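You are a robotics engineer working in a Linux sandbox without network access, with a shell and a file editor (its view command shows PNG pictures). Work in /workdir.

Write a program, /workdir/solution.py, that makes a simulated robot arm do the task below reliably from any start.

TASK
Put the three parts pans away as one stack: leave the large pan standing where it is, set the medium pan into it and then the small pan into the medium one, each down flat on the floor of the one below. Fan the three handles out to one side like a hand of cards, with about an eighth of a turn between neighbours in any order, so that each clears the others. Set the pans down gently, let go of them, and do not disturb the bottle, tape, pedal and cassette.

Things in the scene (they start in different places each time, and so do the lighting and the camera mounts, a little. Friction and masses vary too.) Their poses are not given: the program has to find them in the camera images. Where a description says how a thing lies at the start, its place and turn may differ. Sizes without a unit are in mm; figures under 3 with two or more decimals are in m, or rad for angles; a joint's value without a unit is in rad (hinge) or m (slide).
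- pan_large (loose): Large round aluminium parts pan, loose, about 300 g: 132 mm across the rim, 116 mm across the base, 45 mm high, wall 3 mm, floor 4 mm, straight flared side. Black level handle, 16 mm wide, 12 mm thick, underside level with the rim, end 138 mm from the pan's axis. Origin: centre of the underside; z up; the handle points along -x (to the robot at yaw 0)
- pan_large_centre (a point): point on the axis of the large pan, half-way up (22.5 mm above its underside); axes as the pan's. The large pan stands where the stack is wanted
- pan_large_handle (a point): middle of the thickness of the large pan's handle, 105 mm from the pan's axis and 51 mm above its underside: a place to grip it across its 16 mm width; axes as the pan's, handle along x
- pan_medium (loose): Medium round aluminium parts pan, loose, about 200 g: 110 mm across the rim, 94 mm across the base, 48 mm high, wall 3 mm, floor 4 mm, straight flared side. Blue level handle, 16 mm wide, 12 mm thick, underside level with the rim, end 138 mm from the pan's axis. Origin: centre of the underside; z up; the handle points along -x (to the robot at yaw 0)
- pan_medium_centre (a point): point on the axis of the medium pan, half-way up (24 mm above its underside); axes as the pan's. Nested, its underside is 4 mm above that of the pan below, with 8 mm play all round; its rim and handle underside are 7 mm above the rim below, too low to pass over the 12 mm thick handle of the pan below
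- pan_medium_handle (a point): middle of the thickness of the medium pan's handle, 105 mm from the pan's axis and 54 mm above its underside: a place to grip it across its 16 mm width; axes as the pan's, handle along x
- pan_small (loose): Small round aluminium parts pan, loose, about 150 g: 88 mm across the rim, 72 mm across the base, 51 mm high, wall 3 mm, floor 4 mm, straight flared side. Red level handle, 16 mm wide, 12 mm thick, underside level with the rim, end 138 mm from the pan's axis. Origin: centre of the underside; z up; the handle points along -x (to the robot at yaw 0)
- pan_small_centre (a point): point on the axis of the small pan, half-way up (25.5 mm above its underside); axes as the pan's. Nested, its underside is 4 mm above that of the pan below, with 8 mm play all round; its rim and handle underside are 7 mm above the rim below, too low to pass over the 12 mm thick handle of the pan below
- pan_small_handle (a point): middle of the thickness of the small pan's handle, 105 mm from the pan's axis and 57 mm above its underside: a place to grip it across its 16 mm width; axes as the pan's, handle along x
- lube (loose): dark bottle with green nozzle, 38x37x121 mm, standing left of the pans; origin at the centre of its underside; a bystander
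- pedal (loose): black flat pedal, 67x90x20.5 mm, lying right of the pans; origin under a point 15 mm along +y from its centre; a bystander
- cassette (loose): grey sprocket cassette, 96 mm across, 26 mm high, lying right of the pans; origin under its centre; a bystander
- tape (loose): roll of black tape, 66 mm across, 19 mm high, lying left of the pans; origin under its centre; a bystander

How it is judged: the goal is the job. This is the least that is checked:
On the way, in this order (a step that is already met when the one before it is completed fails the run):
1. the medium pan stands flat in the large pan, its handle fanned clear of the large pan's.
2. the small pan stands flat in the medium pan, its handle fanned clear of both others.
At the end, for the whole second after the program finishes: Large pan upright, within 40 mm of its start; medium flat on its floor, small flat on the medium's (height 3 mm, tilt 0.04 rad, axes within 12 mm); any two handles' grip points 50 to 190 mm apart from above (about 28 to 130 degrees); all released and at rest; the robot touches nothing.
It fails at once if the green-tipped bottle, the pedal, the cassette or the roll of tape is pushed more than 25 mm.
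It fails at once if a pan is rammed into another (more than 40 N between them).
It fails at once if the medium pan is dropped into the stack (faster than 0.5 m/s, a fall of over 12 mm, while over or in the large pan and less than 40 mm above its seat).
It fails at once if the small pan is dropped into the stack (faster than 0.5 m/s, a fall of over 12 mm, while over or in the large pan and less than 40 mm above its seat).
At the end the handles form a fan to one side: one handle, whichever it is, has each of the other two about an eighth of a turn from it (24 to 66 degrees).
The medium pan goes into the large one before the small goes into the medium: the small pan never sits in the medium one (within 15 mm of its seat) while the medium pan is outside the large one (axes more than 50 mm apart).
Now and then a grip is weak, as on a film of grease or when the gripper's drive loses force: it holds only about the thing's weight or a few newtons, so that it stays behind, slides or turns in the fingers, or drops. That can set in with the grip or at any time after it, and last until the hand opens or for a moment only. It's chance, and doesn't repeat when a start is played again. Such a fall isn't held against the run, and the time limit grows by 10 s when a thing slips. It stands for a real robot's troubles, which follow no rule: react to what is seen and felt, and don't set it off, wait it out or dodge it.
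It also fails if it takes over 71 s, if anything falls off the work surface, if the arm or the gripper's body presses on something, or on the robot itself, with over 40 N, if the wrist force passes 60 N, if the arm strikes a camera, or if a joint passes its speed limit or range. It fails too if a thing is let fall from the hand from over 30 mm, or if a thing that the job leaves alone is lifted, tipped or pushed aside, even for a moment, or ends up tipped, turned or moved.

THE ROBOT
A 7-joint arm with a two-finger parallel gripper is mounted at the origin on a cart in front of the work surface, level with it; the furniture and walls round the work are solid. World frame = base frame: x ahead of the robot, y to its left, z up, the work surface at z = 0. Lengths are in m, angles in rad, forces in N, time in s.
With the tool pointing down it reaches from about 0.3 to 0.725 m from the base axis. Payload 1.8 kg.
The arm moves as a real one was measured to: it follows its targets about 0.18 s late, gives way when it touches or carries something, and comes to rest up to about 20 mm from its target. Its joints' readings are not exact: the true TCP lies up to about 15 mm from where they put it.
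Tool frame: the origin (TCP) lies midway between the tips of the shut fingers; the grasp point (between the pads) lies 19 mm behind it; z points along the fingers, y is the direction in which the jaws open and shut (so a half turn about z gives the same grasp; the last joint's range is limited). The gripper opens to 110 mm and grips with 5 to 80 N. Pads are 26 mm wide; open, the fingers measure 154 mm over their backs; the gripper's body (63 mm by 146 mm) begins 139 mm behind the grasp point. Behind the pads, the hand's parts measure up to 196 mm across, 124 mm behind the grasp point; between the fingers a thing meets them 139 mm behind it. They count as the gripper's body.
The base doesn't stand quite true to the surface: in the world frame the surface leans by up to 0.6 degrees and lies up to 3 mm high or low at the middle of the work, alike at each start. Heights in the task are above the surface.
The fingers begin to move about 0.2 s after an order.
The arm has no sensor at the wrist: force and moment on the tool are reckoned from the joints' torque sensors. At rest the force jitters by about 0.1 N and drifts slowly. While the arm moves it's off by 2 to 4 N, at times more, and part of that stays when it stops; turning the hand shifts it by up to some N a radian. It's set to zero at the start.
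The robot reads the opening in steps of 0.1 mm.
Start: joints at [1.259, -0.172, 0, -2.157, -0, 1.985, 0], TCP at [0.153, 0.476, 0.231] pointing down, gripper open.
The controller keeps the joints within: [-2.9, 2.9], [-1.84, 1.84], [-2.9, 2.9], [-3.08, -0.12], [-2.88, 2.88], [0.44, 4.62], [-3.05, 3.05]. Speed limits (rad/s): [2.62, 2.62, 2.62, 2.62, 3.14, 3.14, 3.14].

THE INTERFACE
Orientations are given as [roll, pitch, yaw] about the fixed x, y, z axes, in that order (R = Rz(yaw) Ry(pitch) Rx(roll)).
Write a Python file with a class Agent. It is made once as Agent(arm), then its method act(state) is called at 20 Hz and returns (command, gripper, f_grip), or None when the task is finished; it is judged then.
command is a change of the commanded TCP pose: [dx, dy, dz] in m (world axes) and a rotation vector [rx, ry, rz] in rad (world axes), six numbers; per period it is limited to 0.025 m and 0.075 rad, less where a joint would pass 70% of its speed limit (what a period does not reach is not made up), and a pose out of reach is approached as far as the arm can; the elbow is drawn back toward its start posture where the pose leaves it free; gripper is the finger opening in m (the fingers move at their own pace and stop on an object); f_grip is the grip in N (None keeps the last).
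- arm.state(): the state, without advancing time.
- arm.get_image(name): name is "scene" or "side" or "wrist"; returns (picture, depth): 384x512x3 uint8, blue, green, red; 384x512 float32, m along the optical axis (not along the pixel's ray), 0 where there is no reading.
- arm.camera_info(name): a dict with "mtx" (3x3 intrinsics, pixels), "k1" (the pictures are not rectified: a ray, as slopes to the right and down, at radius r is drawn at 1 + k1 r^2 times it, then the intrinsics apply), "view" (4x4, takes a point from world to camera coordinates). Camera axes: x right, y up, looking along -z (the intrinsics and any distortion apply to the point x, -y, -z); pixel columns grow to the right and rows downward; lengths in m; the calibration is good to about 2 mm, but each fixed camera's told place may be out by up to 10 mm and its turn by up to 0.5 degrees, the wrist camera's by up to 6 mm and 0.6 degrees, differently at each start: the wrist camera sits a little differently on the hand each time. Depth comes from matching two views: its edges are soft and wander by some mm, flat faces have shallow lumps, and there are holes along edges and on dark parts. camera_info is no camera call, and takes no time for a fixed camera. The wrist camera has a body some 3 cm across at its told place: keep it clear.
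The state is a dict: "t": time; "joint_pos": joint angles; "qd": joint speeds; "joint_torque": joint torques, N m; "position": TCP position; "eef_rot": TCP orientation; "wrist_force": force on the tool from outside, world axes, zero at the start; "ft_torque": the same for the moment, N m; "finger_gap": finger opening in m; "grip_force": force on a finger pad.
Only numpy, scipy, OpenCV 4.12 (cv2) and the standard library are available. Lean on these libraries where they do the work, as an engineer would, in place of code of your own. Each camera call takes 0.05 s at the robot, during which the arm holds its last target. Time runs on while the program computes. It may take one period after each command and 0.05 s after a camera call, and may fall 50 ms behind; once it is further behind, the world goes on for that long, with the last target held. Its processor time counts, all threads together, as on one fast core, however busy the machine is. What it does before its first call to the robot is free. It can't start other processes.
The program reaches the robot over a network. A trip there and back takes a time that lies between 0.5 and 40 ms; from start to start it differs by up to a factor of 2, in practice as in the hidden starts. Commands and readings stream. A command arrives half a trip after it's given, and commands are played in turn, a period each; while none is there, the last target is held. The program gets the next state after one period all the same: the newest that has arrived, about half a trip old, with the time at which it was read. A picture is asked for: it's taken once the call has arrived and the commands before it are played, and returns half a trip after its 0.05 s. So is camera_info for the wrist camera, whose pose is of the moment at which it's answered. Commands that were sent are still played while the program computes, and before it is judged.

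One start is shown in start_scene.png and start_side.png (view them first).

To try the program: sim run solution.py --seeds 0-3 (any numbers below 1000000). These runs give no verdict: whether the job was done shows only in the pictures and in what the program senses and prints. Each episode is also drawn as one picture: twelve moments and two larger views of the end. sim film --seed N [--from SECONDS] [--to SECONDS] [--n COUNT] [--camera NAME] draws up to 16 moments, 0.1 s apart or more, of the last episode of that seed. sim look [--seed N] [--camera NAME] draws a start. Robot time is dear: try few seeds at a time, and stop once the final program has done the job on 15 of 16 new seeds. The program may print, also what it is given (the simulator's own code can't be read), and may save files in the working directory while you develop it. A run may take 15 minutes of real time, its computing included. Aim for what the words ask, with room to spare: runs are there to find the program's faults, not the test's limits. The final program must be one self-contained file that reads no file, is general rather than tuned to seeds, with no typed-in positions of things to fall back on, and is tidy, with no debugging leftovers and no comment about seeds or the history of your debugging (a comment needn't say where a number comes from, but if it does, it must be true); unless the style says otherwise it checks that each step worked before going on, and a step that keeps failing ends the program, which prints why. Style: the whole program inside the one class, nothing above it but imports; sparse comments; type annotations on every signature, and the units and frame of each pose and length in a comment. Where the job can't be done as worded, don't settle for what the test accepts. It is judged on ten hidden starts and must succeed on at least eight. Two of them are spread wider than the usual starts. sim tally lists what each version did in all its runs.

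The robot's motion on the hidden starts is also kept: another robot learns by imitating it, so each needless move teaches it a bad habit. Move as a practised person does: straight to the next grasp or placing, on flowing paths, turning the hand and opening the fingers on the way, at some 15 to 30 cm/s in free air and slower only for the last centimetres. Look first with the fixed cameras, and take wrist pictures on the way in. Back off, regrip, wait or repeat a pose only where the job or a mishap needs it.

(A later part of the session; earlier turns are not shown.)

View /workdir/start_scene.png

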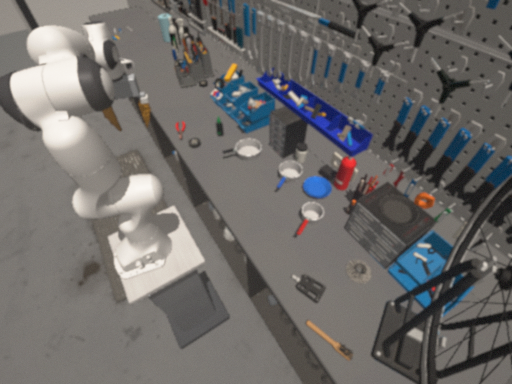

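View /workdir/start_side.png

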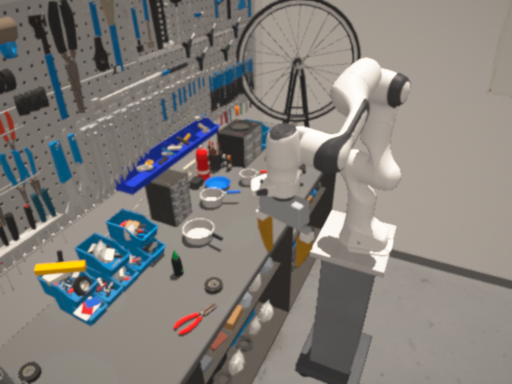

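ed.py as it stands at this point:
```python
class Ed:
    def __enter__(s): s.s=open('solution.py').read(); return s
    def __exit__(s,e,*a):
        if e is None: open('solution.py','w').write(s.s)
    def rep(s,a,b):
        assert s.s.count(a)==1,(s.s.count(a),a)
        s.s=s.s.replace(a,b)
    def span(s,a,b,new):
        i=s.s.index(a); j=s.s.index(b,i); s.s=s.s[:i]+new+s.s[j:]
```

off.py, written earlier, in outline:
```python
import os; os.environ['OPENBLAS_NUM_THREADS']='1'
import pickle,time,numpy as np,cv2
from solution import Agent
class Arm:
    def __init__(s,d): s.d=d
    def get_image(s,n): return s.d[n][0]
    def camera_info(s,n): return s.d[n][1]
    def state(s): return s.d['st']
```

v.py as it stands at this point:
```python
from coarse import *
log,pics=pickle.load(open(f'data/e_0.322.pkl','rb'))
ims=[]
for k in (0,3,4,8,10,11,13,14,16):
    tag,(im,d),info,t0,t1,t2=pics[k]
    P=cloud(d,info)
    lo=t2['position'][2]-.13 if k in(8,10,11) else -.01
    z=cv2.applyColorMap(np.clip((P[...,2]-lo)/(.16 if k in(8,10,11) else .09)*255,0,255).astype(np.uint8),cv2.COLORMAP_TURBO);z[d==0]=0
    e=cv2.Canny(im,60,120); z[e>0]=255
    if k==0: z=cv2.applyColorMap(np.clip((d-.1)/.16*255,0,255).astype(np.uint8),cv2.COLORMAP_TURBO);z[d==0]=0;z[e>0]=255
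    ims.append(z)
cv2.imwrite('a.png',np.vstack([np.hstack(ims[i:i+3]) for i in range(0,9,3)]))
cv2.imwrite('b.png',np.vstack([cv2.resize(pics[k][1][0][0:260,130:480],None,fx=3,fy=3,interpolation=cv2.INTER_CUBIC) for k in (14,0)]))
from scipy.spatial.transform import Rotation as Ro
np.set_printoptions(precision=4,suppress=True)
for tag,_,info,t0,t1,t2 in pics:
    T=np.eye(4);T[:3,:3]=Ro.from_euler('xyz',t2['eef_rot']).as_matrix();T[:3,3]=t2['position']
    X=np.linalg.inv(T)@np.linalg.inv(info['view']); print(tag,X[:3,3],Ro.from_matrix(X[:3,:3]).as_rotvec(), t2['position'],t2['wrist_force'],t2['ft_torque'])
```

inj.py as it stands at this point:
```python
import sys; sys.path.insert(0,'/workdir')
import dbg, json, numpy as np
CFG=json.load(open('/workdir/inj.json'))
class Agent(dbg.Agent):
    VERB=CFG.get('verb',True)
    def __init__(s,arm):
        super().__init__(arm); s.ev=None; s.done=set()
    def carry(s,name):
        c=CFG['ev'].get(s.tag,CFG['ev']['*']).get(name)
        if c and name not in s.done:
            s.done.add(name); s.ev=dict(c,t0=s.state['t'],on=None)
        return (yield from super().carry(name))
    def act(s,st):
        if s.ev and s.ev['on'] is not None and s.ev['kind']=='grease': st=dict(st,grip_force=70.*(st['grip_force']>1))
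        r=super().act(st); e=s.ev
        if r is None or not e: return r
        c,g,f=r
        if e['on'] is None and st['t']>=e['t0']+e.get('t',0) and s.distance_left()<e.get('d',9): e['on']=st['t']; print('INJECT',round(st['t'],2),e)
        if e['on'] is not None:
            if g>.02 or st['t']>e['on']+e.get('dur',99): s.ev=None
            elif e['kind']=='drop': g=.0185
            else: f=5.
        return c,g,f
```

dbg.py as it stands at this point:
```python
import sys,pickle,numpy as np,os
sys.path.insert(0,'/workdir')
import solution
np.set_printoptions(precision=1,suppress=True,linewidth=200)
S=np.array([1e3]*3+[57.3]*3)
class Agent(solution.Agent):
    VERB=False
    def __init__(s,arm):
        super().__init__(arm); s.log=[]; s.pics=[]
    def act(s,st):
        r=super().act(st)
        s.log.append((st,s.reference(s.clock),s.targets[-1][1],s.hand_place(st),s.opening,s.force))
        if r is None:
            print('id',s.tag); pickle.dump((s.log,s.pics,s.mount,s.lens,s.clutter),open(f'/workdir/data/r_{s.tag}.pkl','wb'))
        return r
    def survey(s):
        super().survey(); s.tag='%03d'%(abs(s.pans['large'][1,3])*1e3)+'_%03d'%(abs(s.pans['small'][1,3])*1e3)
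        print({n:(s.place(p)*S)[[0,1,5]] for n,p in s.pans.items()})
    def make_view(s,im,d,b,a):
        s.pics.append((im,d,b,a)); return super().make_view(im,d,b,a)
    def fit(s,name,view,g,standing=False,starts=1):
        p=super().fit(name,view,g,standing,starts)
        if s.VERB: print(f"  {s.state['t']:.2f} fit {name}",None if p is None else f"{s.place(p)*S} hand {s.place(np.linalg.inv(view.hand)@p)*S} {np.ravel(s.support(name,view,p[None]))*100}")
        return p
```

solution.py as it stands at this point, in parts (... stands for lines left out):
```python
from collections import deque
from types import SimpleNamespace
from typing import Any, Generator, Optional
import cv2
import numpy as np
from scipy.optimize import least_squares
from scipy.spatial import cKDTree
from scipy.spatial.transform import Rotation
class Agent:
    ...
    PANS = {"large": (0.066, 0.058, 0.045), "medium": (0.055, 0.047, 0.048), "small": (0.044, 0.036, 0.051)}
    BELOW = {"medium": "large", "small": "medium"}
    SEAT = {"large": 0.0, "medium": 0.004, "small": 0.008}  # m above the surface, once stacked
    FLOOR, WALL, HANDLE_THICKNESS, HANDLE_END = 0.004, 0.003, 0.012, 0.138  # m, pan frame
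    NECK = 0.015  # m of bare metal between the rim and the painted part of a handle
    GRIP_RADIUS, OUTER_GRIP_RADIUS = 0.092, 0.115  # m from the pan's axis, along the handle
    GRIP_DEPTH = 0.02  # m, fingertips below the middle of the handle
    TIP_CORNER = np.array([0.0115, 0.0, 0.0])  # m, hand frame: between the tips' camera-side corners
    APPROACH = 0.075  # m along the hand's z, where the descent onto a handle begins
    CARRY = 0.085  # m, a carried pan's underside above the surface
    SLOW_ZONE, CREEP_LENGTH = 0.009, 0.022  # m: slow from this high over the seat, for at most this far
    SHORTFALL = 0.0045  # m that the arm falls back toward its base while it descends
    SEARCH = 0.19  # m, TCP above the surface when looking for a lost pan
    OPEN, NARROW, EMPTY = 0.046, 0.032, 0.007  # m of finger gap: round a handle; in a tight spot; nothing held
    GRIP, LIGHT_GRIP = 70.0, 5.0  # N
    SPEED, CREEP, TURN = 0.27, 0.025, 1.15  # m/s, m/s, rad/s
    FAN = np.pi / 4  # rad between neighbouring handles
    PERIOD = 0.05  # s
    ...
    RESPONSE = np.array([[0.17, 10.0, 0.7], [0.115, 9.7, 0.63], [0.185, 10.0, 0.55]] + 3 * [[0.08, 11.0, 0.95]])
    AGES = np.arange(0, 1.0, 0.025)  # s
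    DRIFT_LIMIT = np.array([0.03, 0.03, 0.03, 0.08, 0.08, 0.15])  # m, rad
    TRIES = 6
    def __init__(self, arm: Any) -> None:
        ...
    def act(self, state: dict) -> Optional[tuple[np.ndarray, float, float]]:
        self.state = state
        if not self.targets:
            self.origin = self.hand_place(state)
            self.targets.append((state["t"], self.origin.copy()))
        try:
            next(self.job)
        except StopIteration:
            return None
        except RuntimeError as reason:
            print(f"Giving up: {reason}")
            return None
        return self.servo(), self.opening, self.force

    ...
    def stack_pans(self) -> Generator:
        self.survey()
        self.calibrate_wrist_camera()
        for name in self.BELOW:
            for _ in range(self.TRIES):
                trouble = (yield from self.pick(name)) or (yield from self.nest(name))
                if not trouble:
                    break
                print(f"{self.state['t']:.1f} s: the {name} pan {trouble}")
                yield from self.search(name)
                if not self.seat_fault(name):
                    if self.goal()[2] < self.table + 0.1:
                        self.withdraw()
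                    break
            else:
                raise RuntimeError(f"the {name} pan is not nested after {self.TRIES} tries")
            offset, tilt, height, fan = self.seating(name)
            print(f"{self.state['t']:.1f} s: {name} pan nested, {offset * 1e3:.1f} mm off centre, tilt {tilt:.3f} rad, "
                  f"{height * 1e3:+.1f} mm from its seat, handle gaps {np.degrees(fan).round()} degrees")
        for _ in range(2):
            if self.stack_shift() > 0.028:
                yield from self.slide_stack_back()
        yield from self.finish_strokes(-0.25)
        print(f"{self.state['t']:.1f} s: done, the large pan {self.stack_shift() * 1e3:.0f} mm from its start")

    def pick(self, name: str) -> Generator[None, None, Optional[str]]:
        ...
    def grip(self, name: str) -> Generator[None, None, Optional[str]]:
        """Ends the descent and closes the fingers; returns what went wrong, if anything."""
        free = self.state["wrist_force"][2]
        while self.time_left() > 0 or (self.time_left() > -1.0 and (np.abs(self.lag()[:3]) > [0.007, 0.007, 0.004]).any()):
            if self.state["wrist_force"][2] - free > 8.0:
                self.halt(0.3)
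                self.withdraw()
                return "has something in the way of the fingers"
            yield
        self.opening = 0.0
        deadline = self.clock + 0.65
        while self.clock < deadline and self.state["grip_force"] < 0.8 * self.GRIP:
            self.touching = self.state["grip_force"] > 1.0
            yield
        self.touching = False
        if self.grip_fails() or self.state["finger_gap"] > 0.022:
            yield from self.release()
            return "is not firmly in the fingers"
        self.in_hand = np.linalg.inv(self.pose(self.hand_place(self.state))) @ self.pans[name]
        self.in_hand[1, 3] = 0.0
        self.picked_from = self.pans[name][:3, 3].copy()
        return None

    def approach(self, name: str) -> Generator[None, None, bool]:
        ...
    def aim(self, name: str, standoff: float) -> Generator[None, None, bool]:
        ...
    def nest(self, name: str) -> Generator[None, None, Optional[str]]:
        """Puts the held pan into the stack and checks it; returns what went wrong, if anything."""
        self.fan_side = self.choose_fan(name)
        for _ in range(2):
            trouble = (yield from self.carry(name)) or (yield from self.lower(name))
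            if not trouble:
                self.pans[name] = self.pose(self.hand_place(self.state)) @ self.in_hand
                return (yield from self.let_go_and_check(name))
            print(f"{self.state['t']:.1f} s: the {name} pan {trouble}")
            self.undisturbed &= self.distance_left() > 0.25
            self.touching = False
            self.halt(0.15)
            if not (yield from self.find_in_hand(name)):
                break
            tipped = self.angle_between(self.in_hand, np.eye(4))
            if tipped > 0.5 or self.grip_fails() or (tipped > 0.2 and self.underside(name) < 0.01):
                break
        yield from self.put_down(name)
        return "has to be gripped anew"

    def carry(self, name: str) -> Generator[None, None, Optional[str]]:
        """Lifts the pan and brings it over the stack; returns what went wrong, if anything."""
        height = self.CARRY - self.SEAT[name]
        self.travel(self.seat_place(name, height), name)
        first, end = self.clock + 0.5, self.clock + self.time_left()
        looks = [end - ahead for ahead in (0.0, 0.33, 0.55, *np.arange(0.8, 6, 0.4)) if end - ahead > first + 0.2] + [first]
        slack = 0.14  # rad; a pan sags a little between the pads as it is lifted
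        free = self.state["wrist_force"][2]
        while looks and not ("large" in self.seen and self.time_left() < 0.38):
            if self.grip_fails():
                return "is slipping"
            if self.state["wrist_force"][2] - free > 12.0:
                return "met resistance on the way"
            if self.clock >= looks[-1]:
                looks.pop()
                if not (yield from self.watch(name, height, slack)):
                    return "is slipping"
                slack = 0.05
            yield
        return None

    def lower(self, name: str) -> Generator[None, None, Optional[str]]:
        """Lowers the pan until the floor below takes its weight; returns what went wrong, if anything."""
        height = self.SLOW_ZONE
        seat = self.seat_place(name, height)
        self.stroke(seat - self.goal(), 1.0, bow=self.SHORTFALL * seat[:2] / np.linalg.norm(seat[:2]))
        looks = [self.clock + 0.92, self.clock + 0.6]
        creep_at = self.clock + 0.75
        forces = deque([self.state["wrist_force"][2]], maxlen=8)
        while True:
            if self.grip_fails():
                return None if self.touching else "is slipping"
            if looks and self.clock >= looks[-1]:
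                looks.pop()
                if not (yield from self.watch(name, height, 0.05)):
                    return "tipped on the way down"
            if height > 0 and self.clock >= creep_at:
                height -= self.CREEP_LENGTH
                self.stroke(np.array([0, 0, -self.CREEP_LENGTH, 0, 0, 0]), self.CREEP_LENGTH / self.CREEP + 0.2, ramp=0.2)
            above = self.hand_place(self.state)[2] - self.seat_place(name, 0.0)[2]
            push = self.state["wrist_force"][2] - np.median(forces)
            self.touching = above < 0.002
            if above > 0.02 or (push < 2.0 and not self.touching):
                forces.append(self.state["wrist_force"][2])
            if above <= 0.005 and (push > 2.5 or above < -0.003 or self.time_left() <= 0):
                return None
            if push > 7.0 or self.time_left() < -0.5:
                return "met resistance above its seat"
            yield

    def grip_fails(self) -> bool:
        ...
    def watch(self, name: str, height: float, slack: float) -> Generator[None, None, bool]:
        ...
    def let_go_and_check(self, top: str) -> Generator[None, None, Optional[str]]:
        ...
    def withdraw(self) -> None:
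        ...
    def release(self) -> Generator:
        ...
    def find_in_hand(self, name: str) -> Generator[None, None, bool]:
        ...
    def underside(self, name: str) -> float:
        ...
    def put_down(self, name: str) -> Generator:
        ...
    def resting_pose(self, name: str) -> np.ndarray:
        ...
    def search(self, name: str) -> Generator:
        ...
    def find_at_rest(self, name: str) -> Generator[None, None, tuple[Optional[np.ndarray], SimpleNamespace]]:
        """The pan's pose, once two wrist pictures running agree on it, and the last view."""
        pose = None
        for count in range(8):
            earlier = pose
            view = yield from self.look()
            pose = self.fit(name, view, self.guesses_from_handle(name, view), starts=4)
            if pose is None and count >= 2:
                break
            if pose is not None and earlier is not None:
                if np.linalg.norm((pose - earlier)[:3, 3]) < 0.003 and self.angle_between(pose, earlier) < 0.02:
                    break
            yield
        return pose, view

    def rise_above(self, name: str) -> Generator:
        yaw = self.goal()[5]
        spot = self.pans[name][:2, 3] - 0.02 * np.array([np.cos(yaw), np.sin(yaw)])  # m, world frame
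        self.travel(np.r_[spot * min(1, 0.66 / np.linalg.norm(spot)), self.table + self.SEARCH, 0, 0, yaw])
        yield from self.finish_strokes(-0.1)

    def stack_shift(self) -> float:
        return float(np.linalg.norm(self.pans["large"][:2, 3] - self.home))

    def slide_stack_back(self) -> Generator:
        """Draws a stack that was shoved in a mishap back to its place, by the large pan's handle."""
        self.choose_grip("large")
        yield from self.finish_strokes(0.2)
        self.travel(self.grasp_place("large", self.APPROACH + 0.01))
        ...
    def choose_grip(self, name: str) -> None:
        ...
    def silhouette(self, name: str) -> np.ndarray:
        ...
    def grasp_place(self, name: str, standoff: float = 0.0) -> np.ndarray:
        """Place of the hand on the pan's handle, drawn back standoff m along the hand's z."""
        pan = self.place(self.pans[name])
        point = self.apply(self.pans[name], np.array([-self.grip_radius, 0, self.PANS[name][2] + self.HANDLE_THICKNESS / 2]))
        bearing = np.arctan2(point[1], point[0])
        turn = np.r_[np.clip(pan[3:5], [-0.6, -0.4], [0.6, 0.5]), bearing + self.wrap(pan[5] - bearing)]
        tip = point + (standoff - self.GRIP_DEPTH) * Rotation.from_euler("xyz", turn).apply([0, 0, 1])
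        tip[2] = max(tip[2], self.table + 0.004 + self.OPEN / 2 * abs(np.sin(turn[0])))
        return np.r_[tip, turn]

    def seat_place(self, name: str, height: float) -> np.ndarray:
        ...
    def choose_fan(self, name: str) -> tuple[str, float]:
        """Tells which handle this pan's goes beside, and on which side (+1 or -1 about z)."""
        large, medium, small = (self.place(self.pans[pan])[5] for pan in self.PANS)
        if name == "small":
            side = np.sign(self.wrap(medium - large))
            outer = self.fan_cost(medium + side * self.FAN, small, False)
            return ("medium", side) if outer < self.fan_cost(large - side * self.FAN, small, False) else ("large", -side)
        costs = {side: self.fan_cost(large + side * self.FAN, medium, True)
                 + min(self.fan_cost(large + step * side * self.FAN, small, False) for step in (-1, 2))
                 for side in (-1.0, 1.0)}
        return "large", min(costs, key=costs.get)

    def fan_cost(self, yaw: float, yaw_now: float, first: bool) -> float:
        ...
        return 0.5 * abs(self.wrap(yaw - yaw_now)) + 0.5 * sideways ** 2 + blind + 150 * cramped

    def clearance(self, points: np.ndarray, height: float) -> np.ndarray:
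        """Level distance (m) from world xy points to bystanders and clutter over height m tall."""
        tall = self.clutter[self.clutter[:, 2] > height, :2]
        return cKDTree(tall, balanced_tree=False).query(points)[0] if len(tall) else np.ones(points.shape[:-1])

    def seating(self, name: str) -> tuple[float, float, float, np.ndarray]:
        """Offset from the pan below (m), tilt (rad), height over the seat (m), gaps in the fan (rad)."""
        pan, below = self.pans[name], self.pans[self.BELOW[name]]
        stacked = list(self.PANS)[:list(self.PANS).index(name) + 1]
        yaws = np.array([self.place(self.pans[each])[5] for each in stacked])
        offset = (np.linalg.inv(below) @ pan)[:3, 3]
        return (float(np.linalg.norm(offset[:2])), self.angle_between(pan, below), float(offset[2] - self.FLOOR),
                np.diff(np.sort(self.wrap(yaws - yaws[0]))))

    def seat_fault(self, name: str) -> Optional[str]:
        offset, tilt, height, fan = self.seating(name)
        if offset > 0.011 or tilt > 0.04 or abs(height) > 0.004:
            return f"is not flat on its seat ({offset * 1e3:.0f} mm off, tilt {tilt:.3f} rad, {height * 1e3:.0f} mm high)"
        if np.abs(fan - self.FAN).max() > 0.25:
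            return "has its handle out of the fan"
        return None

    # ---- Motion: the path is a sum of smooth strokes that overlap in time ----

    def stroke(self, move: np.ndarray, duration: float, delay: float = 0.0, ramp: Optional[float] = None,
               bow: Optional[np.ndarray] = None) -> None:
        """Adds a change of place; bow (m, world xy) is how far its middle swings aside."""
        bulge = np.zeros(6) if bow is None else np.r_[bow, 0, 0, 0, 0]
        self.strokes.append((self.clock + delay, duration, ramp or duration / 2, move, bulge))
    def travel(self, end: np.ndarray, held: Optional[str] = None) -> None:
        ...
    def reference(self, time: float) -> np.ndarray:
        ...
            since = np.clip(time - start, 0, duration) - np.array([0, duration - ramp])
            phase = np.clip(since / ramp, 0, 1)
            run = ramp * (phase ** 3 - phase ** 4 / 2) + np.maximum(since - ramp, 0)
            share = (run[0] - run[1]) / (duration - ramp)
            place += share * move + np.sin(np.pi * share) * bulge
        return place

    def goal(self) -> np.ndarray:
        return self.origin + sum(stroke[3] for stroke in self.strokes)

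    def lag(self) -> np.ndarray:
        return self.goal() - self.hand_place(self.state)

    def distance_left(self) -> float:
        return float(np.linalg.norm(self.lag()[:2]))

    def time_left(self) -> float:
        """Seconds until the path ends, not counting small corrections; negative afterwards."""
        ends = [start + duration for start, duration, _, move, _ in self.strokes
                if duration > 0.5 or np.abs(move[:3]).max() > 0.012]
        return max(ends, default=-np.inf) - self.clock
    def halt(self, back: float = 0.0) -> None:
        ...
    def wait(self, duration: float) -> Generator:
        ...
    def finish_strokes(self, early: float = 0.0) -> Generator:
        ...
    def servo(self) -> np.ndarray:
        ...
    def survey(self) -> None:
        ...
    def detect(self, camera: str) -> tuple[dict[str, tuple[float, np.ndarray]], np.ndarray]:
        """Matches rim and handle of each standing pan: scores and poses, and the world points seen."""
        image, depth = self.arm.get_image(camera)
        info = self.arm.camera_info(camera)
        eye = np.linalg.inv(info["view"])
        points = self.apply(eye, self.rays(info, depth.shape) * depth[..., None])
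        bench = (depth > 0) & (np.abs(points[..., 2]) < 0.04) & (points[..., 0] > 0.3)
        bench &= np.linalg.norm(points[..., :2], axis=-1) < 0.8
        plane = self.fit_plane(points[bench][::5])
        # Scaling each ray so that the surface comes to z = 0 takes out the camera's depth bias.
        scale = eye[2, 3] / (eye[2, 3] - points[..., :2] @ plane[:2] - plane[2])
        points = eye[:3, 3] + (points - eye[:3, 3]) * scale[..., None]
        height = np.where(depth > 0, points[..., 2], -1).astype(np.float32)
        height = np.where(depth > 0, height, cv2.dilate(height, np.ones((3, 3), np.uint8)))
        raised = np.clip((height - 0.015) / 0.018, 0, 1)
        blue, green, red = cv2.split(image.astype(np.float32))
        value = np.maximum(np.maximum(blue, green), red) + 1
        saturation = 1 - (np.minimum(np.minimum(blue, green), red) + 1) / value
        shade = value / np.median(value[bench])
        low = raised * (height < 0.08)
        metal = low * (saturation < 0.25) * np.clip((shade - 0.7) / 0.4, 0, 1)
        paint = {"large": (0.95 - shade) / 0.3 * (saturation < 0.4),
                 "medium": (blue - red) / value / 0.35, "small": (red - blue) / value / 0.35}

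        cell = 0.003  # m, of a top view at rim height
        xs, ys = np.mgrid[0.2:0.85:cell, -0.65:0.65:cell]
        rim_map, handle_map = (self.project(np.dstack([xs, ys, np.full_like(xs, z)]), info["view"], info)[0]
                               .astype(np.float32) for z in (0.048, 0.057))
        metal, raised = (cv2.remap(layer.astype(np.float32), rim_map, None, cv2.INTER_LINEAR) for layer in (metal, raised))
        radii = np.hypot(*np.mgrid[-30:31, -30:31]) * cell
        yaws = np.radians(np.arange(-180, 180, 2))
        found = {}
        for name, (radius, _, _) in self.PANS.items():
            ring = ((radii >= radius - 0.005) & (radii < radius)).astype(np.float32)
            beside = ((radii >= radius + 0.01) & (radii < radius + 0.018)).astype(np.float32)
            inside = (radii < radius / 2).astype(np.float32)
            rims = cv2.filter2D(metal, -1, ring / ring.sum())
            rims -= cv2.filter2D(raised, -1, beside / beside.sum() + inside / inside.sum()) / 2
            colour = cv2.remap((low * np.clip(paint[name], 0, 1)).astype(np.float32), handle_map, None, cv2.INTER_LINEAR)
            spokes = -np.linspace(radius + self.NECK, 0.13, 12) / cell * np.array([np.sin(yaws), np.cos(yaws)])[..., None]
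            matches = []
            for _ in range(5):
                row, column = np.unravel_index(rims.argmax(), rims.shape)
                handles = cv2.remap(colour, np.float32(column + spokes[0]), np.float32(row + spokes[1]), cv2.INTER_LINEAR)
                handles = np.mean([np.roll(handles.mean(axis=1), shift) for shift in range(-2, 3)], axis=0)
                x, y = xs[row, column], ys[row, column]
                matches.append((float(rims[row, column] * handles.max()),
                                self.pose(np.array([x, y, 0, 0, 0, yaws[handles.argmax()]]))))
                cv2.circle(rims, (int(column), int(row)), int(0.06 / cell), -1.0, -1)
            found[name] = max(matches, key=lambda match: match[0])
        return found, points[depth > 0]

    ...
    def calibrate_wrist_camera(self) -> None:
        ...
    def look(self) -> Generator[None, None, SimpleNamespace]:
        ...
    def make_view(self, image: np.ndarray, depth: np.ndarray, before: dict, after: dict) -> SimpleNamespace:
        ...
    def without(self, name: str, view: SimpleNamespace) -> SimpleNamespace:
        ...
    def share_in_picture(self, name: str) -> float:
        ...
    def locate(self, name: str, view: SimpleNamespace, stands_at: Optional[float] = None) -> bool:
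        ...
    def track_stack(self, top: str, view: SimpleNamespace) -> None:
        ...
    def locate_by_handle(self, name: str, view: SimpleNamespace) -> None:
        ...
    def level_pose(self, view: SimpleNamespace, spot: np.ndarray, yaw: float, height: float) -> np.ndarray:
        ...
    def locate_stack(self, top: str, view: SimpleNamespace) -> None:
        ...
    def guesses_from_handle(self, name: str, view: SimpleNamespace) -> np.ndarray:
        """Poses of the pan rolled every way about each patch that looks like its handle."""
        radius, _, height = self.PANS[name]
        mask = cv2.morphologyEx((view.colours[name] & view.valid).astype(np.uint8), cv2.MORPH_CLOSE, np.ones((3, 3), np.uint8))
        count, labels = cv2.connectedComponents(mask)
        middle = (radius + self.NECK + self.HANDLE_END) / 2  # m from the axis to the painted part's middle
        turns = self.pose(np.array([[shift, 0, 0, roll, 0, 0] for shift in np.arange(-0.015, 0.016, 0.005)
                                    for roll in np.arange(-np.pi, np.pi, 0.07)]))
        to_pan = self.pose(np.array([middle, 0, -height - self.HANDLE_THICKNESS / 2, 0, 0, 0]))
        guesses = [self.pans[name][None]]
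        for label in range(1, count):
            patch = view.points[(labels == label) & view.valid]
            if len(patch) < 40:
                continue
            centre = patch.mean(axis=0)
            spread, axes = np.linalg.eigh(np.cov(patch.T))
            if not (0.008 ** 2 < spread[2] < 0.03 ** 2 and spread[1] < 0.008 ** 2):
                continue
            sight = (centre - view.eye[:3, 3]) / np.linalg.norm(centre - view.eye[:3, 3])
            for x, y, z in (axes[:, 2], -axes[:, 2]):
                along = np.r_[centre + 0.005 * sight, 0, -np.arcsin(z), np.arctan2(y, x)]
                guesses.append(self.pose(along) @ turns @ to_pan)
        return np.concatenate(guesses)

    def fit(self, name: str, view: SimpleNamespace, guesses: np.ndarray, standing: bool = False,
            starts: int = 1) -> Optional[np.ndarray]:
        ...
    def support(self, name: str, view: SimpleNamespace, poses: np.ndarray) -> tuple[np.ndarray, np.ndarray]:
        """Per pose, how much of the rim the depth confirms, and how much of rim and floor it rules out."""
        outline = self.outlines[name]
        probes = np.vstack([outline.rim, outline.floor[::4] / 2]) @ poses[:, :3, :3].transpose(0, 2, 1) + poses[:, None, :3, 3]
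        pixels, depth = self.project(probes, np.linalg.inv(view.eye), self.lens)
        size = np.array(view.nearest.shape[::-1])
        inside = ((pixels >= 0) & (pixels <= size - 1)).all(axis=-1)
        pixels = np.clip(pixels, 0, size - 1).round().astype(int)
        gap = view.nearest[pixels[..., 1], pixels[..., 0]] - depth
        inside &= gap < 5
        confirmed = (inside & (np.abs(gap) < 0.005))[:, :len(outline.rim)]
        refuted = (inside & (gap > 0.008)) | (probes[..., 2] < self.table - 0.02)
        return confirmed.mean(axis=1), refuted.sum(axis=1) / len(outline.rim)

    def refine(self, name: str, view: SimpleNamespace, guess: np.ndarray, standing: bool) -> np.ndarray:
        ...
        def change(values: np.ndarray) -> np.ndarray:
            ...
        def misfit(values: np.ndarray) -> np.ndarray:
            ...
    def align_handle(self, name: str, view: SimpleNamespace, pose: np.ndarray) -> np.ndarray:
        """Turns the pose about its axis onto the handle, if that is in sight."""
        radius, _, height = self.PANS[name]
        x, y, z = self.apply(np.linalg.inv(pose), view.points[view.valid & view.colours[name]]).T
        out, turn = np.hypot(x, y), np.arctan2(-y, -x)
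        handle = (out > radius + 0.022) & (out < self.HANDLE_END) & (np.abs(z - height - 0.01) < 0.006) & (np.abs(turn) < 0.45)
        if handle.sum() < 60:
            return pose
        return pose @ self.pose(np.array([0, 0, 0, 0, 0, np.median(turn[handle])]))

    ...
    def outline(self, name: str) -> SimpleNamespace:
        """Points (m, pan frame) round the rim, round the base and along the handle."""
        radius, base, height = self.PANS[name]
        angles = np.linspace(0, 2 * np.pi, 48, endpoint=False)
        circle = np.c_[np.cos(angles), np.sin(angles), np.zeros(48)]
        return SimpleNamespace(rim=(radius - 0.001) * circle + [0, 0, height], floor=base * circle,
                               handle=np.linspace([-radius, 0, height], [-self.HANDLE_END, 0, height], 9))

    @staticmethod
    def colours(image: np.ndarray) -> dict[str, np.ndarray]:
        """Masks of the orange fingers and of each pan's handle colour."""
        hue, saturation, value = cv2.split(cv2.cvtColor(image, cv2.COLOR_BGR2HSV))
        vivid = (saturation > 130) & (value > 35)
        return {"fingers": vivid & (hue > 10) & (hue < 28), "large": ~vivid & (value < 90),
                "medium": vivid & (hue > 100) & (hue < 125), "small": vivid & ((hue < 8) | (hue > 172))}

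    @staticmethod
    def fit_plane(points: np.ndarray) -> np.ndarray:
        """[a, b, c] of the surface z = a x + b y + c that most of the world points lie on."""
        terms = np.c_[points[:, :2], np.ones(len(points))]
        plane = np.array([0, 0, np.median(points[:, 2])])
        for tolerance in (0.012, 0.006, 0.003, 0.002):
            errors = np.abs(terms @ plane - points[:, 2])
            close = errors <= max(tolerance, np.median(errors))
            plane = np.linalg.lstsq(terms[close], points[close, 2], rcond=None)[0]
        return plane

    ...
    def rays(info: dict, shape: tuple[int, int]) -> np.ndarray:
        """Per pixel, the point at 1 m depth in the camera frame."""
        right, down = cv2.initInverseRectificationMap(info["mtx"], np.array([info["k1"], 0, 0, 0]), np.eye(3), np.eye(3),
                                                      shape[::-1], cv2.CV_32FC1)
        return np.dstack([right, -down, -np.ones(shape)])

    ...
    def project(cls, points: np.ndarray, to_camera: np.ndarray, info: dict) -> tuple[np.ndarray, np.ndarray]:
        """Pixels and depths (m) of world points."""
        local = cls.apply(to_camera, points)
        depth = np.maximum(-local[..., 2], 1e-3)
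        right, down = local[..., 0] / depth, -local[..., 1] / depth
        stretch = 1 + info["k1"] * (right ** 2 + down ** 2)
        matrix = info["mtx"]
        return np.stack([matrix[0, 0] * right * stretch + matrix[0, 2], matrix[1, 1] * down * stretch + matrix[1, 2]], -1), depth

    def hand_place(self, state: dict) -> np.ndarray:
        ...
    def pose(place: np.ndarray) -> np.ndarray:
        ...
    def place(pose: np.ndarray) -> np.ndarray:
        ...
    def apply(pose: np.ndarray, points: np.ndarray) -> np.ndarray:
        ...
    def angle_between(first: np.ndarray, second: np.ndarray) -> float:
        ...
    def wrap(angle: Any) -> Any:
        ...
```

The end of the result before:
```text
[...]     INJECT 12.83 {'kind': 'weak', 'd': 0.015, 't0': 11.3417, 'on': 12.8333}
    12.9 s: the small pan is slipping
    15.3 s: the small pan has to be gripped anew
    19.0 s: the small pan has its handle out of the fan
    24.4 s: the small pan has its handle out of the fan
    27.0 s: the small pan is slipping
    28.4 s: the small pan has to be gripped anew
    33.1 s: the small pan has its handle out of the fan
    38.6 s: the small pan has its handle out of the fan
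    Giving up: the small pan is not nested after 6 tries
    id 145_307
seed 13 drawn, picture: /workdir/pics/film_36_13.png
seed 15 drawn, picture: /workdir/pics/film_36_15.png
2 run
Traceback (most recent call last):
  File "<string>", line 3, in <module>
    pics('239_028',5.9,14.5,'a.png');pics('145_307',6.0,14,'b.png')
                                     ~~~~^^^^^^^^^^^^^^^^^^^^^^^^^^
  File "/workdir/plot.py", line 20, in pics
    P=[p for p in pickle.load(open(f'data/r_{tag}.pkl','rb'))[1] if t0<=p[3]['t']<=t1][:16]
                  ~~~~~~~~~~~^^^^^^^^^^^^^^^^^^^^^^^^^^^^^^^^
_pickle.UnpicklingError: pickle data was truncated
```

```bash
cd /workdir; python3 - <<'E'
from ed import *
with Ed() as e:
    e.span("        for name in self.BELOW:\n","    def pick(",'''        pending, mishaps = ["medium", "small"], 0
        while pending:
            name = pending[0]
            trouble = (yield from self.pick(name)) or (yield from self.nest(name))
            if trouble:
                self.report(f"the {name} pan {trouble}")
                mishaps += 1
                if mishaps > self.MISHAPS:
                    raise RuntimeError(f"the {name} pan is not nested after {mishaps} mishaps")
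                yield from self.search(name)
                if name == "small" and self.seating("small")[0] > 0.1 and self.seat_fault("medium"):
                    pending.insert(0, "medium")
                    continue
                if self.seat_fault(name):
                    continue
                if self.goal()[2] < self.table + 0.1:
                    self.withdraw()
            offset, tilt, height, gap = self.seating(pending.pop(0))
            self.report(f"{name} pan nested, {offset * 1e3:.1f} mm off centre, {height * 1e3:+.1f} mm from its seat, "
                        f"tilt {tilt:.3f} rad, handle {np.degrees(gap):.0f} degrees from the next")
        for _ in range(2):
            if self.stack_shift() > 0.028:
                yield from self.slide_stack_back()
        yield from self.finish_strokes(-0.25)
        if abs(self.seating("medium")[3] - self.FAN) > 0.3:
            raise RuntimeError("the medium pan's handle was knocked out of the fan under the small pan")
        self.report(f"done, the large pan {self.stack_shift() * 1e3:.0f} mm from its start")

    def report(self, text: str) -> None:
        print(f"{self.state['t']:.1f} s: {text}")

''')
    e.rep("TRIES = 6","MISHAPS = 6  # put right before giving up")
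    e.rep('''print(f"Giving up: {reason}")''','''self.report(f"giving up: {reason}")''')
    e.rep('''print(f"{self.state['t']:.1f} s: the {name} pan {trouble}")''','''self.report(f"the {name} pan {trouble}")''')
    e.span("    def seating(","    # ---- Motion",'''    def seating(self, name: str) -> tuple[float, float, float, float]:
        """Offset from the pan below (m), tilt (rad), height over the seat (m), turn to the next handle (rad)."""
        pan, below = self.pans[name], self.pans[self.BELOW[name]]
        offset = (np.linalg.inv(below) @ pan)[:3, 3]  # m, frame of the pan below
        gap = min(abs(self.wrap(self.place(pan)[5] - self.place(self.pans[other])[5]))
                  for other in ("large", self.BELOW[name]))
        return float(np.linalg.norm(offset[:2])), self.angle_between(pan, below), float(offset[2] - self.FLOOR), gap

    def seat_fault(self, name: str) -> Optional[str]:
        offset, tilt, height, gap = self.seating(name)
        if offset > 0.011 or tilt > 0.035 or abs(height) > 0.003:
            return "is not flat on its seat"
        if abs(gap - self.FAN) > 0.16:
            return "has its handle out of the fan"
        return None

''')
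    e.rep('''        while self.time_left() > 0 or (self.time_left() > -1.0 and (np.abs(self.lag()[:3]) > [0.007, 0.007, 0.004]).any()):
''','''        close = np.array([0.007, 0.007, 0.004])  # m, world axes
        while self.time_left() > 0 or (self.time_left() > -1.0 and (np.abs(self.lag()[:3]) > close).any()):
''')
    e.rep('''        looks = [end - ahead for ahead in (0.0, 0.33, 0.55, *np.arange(0.8, 6, 0.4)) if end - ahead > first + 0.2] + [first]
        slack = 0.14''','''        looks = end - np.r_[0.0, 0.33, 0.55, np.arange(0.8, 6, 0.4)]
        looks = [*looks[looks > first + 0.2], first]
        slack = 0.16''')
    e.rep('''                self.stroke(np.array([0, 0, -self.CREEP_LENGTH, 0, 0, 0]), self.CREEP_LENGTH / self.CREEP + 0.2, ramp=0.2)
''','''                creep = np.array([0, 0, -self.CREEP_LENGTH, 0, 0, 0])
                self.stroke(creep, self.CREEP_LENGTH / self.CREEP + 0.2, ramp=0.2)
''')
    e.rep('''        point = self.apply(self.pans[name], np.array([-self.grip_radius, 0, self.PANS[name][2] + self.HANDLE_THICKNESS / 2]))
''','''        grip = np.array([-self.grip_radius, 0, self.PANS[name][2] + self.HANDLE_THICKNESS / 2])  # m, pan frame
        point = self.apply(self.pans[name], grip)
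''')
    e.rep('''            outer = self.fan_cost(medium + side * self.FAN, small, False)
            return ("medium", side) if outer < self.fan_cost(large - side * self.FAN, small, False) else ("large", -side)
''','''            by_medium = self.fan_cost(medium + side * self.FAN, small, False)
            by_large = self.fan_cost(large - side * self.FAN, small, False)
            return ("medium", side) if by_medium < by_large else ("large", -side)
''')
    e.rep("metal, raised = (cv2.remap(layer.astype(np.float32), rim_map, None, cv2.INTER_LINEAR) for layer in (metal, raised))","metal, raised = self.sample(metal, rim_map), self.sample(raised, rim_map)")
    e.rep("cv2.remap((low * np.clip(paint[name], 0, 1)).astype(np.float32), handle_map, None, cv2.INTER_LINEAR)","self.sample(low * np.clip(paint[name], 0, 1), handle_map)")
    e.rep('''            spokes = -np.linspace(radius + self.NECK, 0.13, 12) / cell * np.array([np.sin(yaws), np.cos(yaws)])[..., None]
''','''            along = np.linspace(radius + self.NECK, 0.13, 12) / cell
            spokes = -np.dstack([np.outer(np.sin(yaws), along), np.outer(np.cos(yaws), along)])
''')
    e.rep("cv2.remap(colour, np.float32(column + spokes[0]), np.float32(row + spokes[1]), cv2.INTER_LINEAR)","self.sample(colour, spokes + [column, row])")
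    e.rep('''info)[0]
                               .astype(np.float32) for z in''','''info)[0]
                               for z in''')
    e.rep('''    @staticmethod
    def colours(''','''    @staticmethod
    def sample(layer: np.ndarray, pixels: np.ndarray) -> np.ndarray:
        return cv2.remap(layer.astype(np.float32), pixels.astype(np.float32), None, cv2.INTER_LINEAR)

    @staticmethod
    def colours(''')
    e.rep('''        mask = cv2.morphologyEx((view.colours[name] & view.valid).astype(np.uint8), cv2.MORPH_CLOSE, np.ones((3, 3), np.uint8))
        count, labels = cv2.connectedComponents(mask)
''','''        mask = (view.colours[name] & view.valid).astype(np.uint8)
        count, labels = cv2.connectedComponents(cv2.morphologyEx(mask, cv2.MORPH_CLOSE, np.ones((3, 3), np.uint8)))
''')
    e.rep('''        probes = np.vstack([outline.rim, outline.floor[::4] / 2]) @ poses[:, :3, :3].transpose(0, 2, 1) + poses[:, None, :3, 3]
''','''        probes = np.vstack([outline.rim, outline.floor[::4] / 2])  # m, pan frame
        probes = probes @ poses[:, :3, :3].transpose(0, 2, 1) + poses[:, None, :3, 3]
''')
    e.rep('''        handle = (out > radius + 0.022) & (out < self.HANDLE_END) & (np.abs(z - height - 0.01) < 0.006) & (np.abs(turn) < 0.45)
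''','''        handle = (out > radius + 0.022) & (out < self.HANDLE_END) & (np.abs(turn) < 0.45)
        handle &= np.abs(z - height - 0.01) < 0.006
''')
    e.rep('''        right, down = cv2.initInverseRectificationMap(info["mtx"], np.array([info["k1"], 0, 0, 0]), np.eye(3), np.eye(3),
                                                      shape[::-1], cv2.CV_32FC1)
''','''        right, down = cv2.initInverseRectificationMap(
            info["mtx"], np.array([info["k1"], 0, 0, 0]), np.eye(3), np.eye(3), shape[::-1], cv2.CV_32FC1)
''')
    e.rep('''        matrix = info["mtx"]
        return np.stack([matrix[0, 0] * right * stretch + matrix[0, 2], matrix[1, 1] * down * stretch + matrix[1, 2]], -1), depth
''','''        (fx, _, cx), (_, fy, cy), _ = info["mtx"]
        return np.stack([fx * right * stretch + cx, fy * down * stretch + cy], -1), depth
''')
    e.rep('''    def stack_shift(self) -> float:
''','''    def stack_shift(self) -> float:
        """Level distance (m) of the large pan from where it started."""
''')
    e.rep('''    def lag(self) -> np.ndarray:
''','''    def lag(self) -> np.ndarray:
        """The change of place (m, rad, world frame) still to come."""
''')
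    e.rep('''    def goal(self) -> np.ndarray:
''','''    def goal(self) -> np.ndarray:
        """The place (m, rad, world frame) where the path ends."""
''')
    e.rep('''    def distance_left(self) -> float:
''','''    def distance_left(self) -> float:
        """Level distance (m) from the hand to the end of the path."""
''')
    e.rep("once two wrist pictures running agree","once two wrist pictures in a row agree")
E
awk 'length>120{print NR": "$0}' solution.py; sed -i 's/s.pics.append((im,d,b,a))/s.pics.append((im,d.astype(np.float16),b,a))/' dbg.py
cat > v.py <<'E'
from off import *
for k in range(6): mk(k)
E
python3 v.py; sim run inj.py --seeds 15 | cut -c1-170; sim run solution.py --seeds 100-107 | grep -v drawn
```

```text
0 t 0.11 0.035 mount corr [ 0.9 -4.7 -1.7] 3822 [array([512., 352.,  42.]), array([ 596., -296.,  -28.]), array([590.,  94., -10.])] ('large', -1.0)
1 t 0.106 0.032 mount corr [-1.5 -0.7 -2.2] 4139 [array([584., 307.,  10.]), array([ 611., -224.,  -40.]), array([590., -29.,   0.])] ('large', -1.0)
2 t 0.109 0.033 mount corr [ 1.7  0.7 -1.9] 3913 [array([ 545., -305.,  -46.]), array([578., 322.,   8.]), array([614., -38., -46.])] ('large', 1.0)
3 t 0.11 0.035 mount corr [2.7 0.9 0.2] 4232 [array([584.,  19., -10.]), array([563., 421., -20.]), array([ 620., -254.,  -40.])] ('large', 1.0)
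4 t 0.101 0.032 mount corr [-5.8  0.9  2.3] 4017 [array([ 482., -254.,   -8.]), array([656.,  28., -20.]), array([542., 259., -34.])] ('large', 1.0)
5 t 0.105 0.034 mount corr [-2.8 -0.6  3.9] 4250 [array([581.,  70., -44.]), array([623., 256., -40.]), array([ 596., -284.,  -22.])] ('large', 1.0)
seed 15: ran (26.85 s, 0.78 s of it while the program computed)
  peaks (forces smoothed over 0.04 s; joint_speed as a share of its limit): {'wrist_N': 7.33, 'joint_speed': 0.6}
  printed:
    {'large': array([524., 145.,   2.]), 'medium': array([ 605., -218.,   -4.]), 'small': array([521., 307.,  40.])}
    INJECT 6.12 {'kind': 'weak', 'd': 0.1, 't0': 4.6167, 'on': 6.1167}
    6.3 s: the medium pan is slipping
    8.9 s: the medium pan has to be gripped anew
    13.7 s: medium pan nested, 1.1 mm off centre, -0.0 mm from its seat, tilt 0.004 rad, handle 44 degrees from the next
    17.1 s: the small pan is slipping
    INJECT 17.12 {'kind': 'weak', 'd': 0.015, 't0': 15.7917, 'on': 17.125}
    19.6 s: the small pan has to be gripped anew
    24.4 s: the small pan has something in the way of the fingers
    25.5 s: giving up: the small pan has fallen over and cannot be gripped from above
    id 145_307
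seed 15 drawn, picture: /workdir/pics/film_37_15.png
1 run
seed 100: ran (20.04 s, 0.13 s of it while the program computed)
  peaks (forces smoothed over 0.04 s; joint_speed as a share of its limit): {'wrist_N': 4.2, 'joint_speed': 0.26}
  printed:
    8.2 s: medium pan nested, 4.0 mm off centre, -0.2 mm from its seat, tilt 0.005 rad, handle 43 degrees from the next
    18.1 s: small pan nested, 4.3 mm off centre, -0.2 mm from its seat, tilt 0.005 rad, handle 46 degrees from the next
    18.7 s: done, the large pan 5 mm from its start
seed 101: ran (18.06 s, 0.13 s of it while the program computed)
  peaks (forces smoothed over 0.04 s; joint_speed as a share of its limit): {'wrist_N': 4.55, 'joint_speed': 0.42}
  printed:
    9.0 s: medium pan nested, 4.1 mm off centre, -0.1 mm from its seat, tilt 0.003 rad, handle 43 degrees from the next
    16.1 s: small pan nested, 3.8 mm off centre, -0.1 mm from its seat, tilt 0.005 rad, handle 46 degrees from the next
    16.7 s: done, the large pan 7 mm from its start
seed 102: ran (20.64 s, 0.24 s of it while the program computed)
  peaks (forces smoothed over 0.04 s; joint_speed as a share of its limit): {'wrist_N': 4.0, 'joint_speed': 0.46}
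  printed:
    5.2 s: the medium pan is slipping
    5.8 s: the medium pan has to be gripped anew
    12.0 s: medium pan nested, 6.6 mm off centre, -0.0 mm from its seat, tilt 0.002 rad, handle 48 degrees from the next
    18.7 s: small pan nested, 4.4 mm off centre, +0.0 mm from its seat, tilt 0.001 rad, handle 45 degrees from the next
    19.3 s: done, the large pan 5 mm from its start
seed 103: ran (18.68 s, 0.14 s of it while the program computed)
  peaks (forces smoothed over 0.04 s; joint_speed as a share of its limit): {'wrist_N': 4.35, 'joint_speed': 0.35}
  printed:
    8.6 s: medium pan nested, 2.6 mm off centre, -0.6 mm from its seat, tilt 0.007 rad, handle 43 degrees from the next
    16.8 s: small pan nested, 3.0 mm off centre, -0.2 mm from its seat, tilt 0.002 rad, handle 46 degrees from the next
    17.4 s: done, the large pan 5 mm from its start
seed 104: ran (20.42 s, 0.34 s of it while the program computed)
  peaks (forces smoothed over 0.04 s; joint_speed as a share of its limit): {'wrist_N': 5.74, 'joint_speed': 0.45}
  printed:
    8.8 s: medium pan nested, 2.7 mm off centre, -0.1 mm from its seat, tilt 0.005 rad, handle 47 degrees from the next
    11.9 s: the small pan is slipping
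    12.4 s: the small pan has to be gripped anew
    14.1 s: the small pan is slipping
    18.5 s: small pan nested, 7.9 mm off centre, -0.1 mm from its seat, tilt 0.007 rad, handle 45 degrees from the next
    19.1 s: done, the large pan 4 mm from its start
seed 105: ran (16.38 s, 0.12 s of it while the program computed)
  peaks (forces smoothed over 0.04 s; joint_speed as a share of its limit): {'wrist_N': 4.15, 'joint_speed': 0.25}
  printed:
    7.1 s: medium pan nested, 5.0 mm off centre, -0.0 mm from its seat, tilt 0.002 rad, handle 44 degrees from the next
    14.5 s: small pan nested, 6.3 mm off centre, -0.1 mm from its seat, tilt 0.005 rad, handle 43 degrees from the next
    15.1 s: done, the large pan 3 mm from its start
seed 106: ran (19.24 s, 0.12 s of it while the program computed)
  peaks (forces smoothed over 0.04 s; joint_speed as a share of its limit): {'wrist_N': 4.13, 'joint_speed': 0.4}
  printed:
    8.3 s: medium pan nested, 2.7 mm off centre, -0.1 mm from its seat, tilt 0.002 rad, handle 43 degrees from the next
    17.3 s: small pan nested, 5.0 mm off centre, -0.1 mm from its seat, tilt 0.002 rad, handle 46 degrees from the next
    17.9 s: done, the large pan 6 mm from its start
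seed 107: ran (16.39 s, 0.12 s of it while the program computed)
  peaks (forces smoothed over 0.04 s; joint_speed as a share of its limit): {'wrist_N': 4.67, 'joint_speed': 0.55}
  printed:
    8.1 s: medium pan nested, 3.1 mm off centre, -0.0 mm from its seat, tilt 0.004 rad, handle 43 degrees from the next
    14.5 s: small pan nested, 6.4 mm off centre, -0.1 mm from its seat, tilt 0.002 rad, handle 46 degrees from the next
    15.1 s: done, the large pan 7 mm from its start
8 run
```

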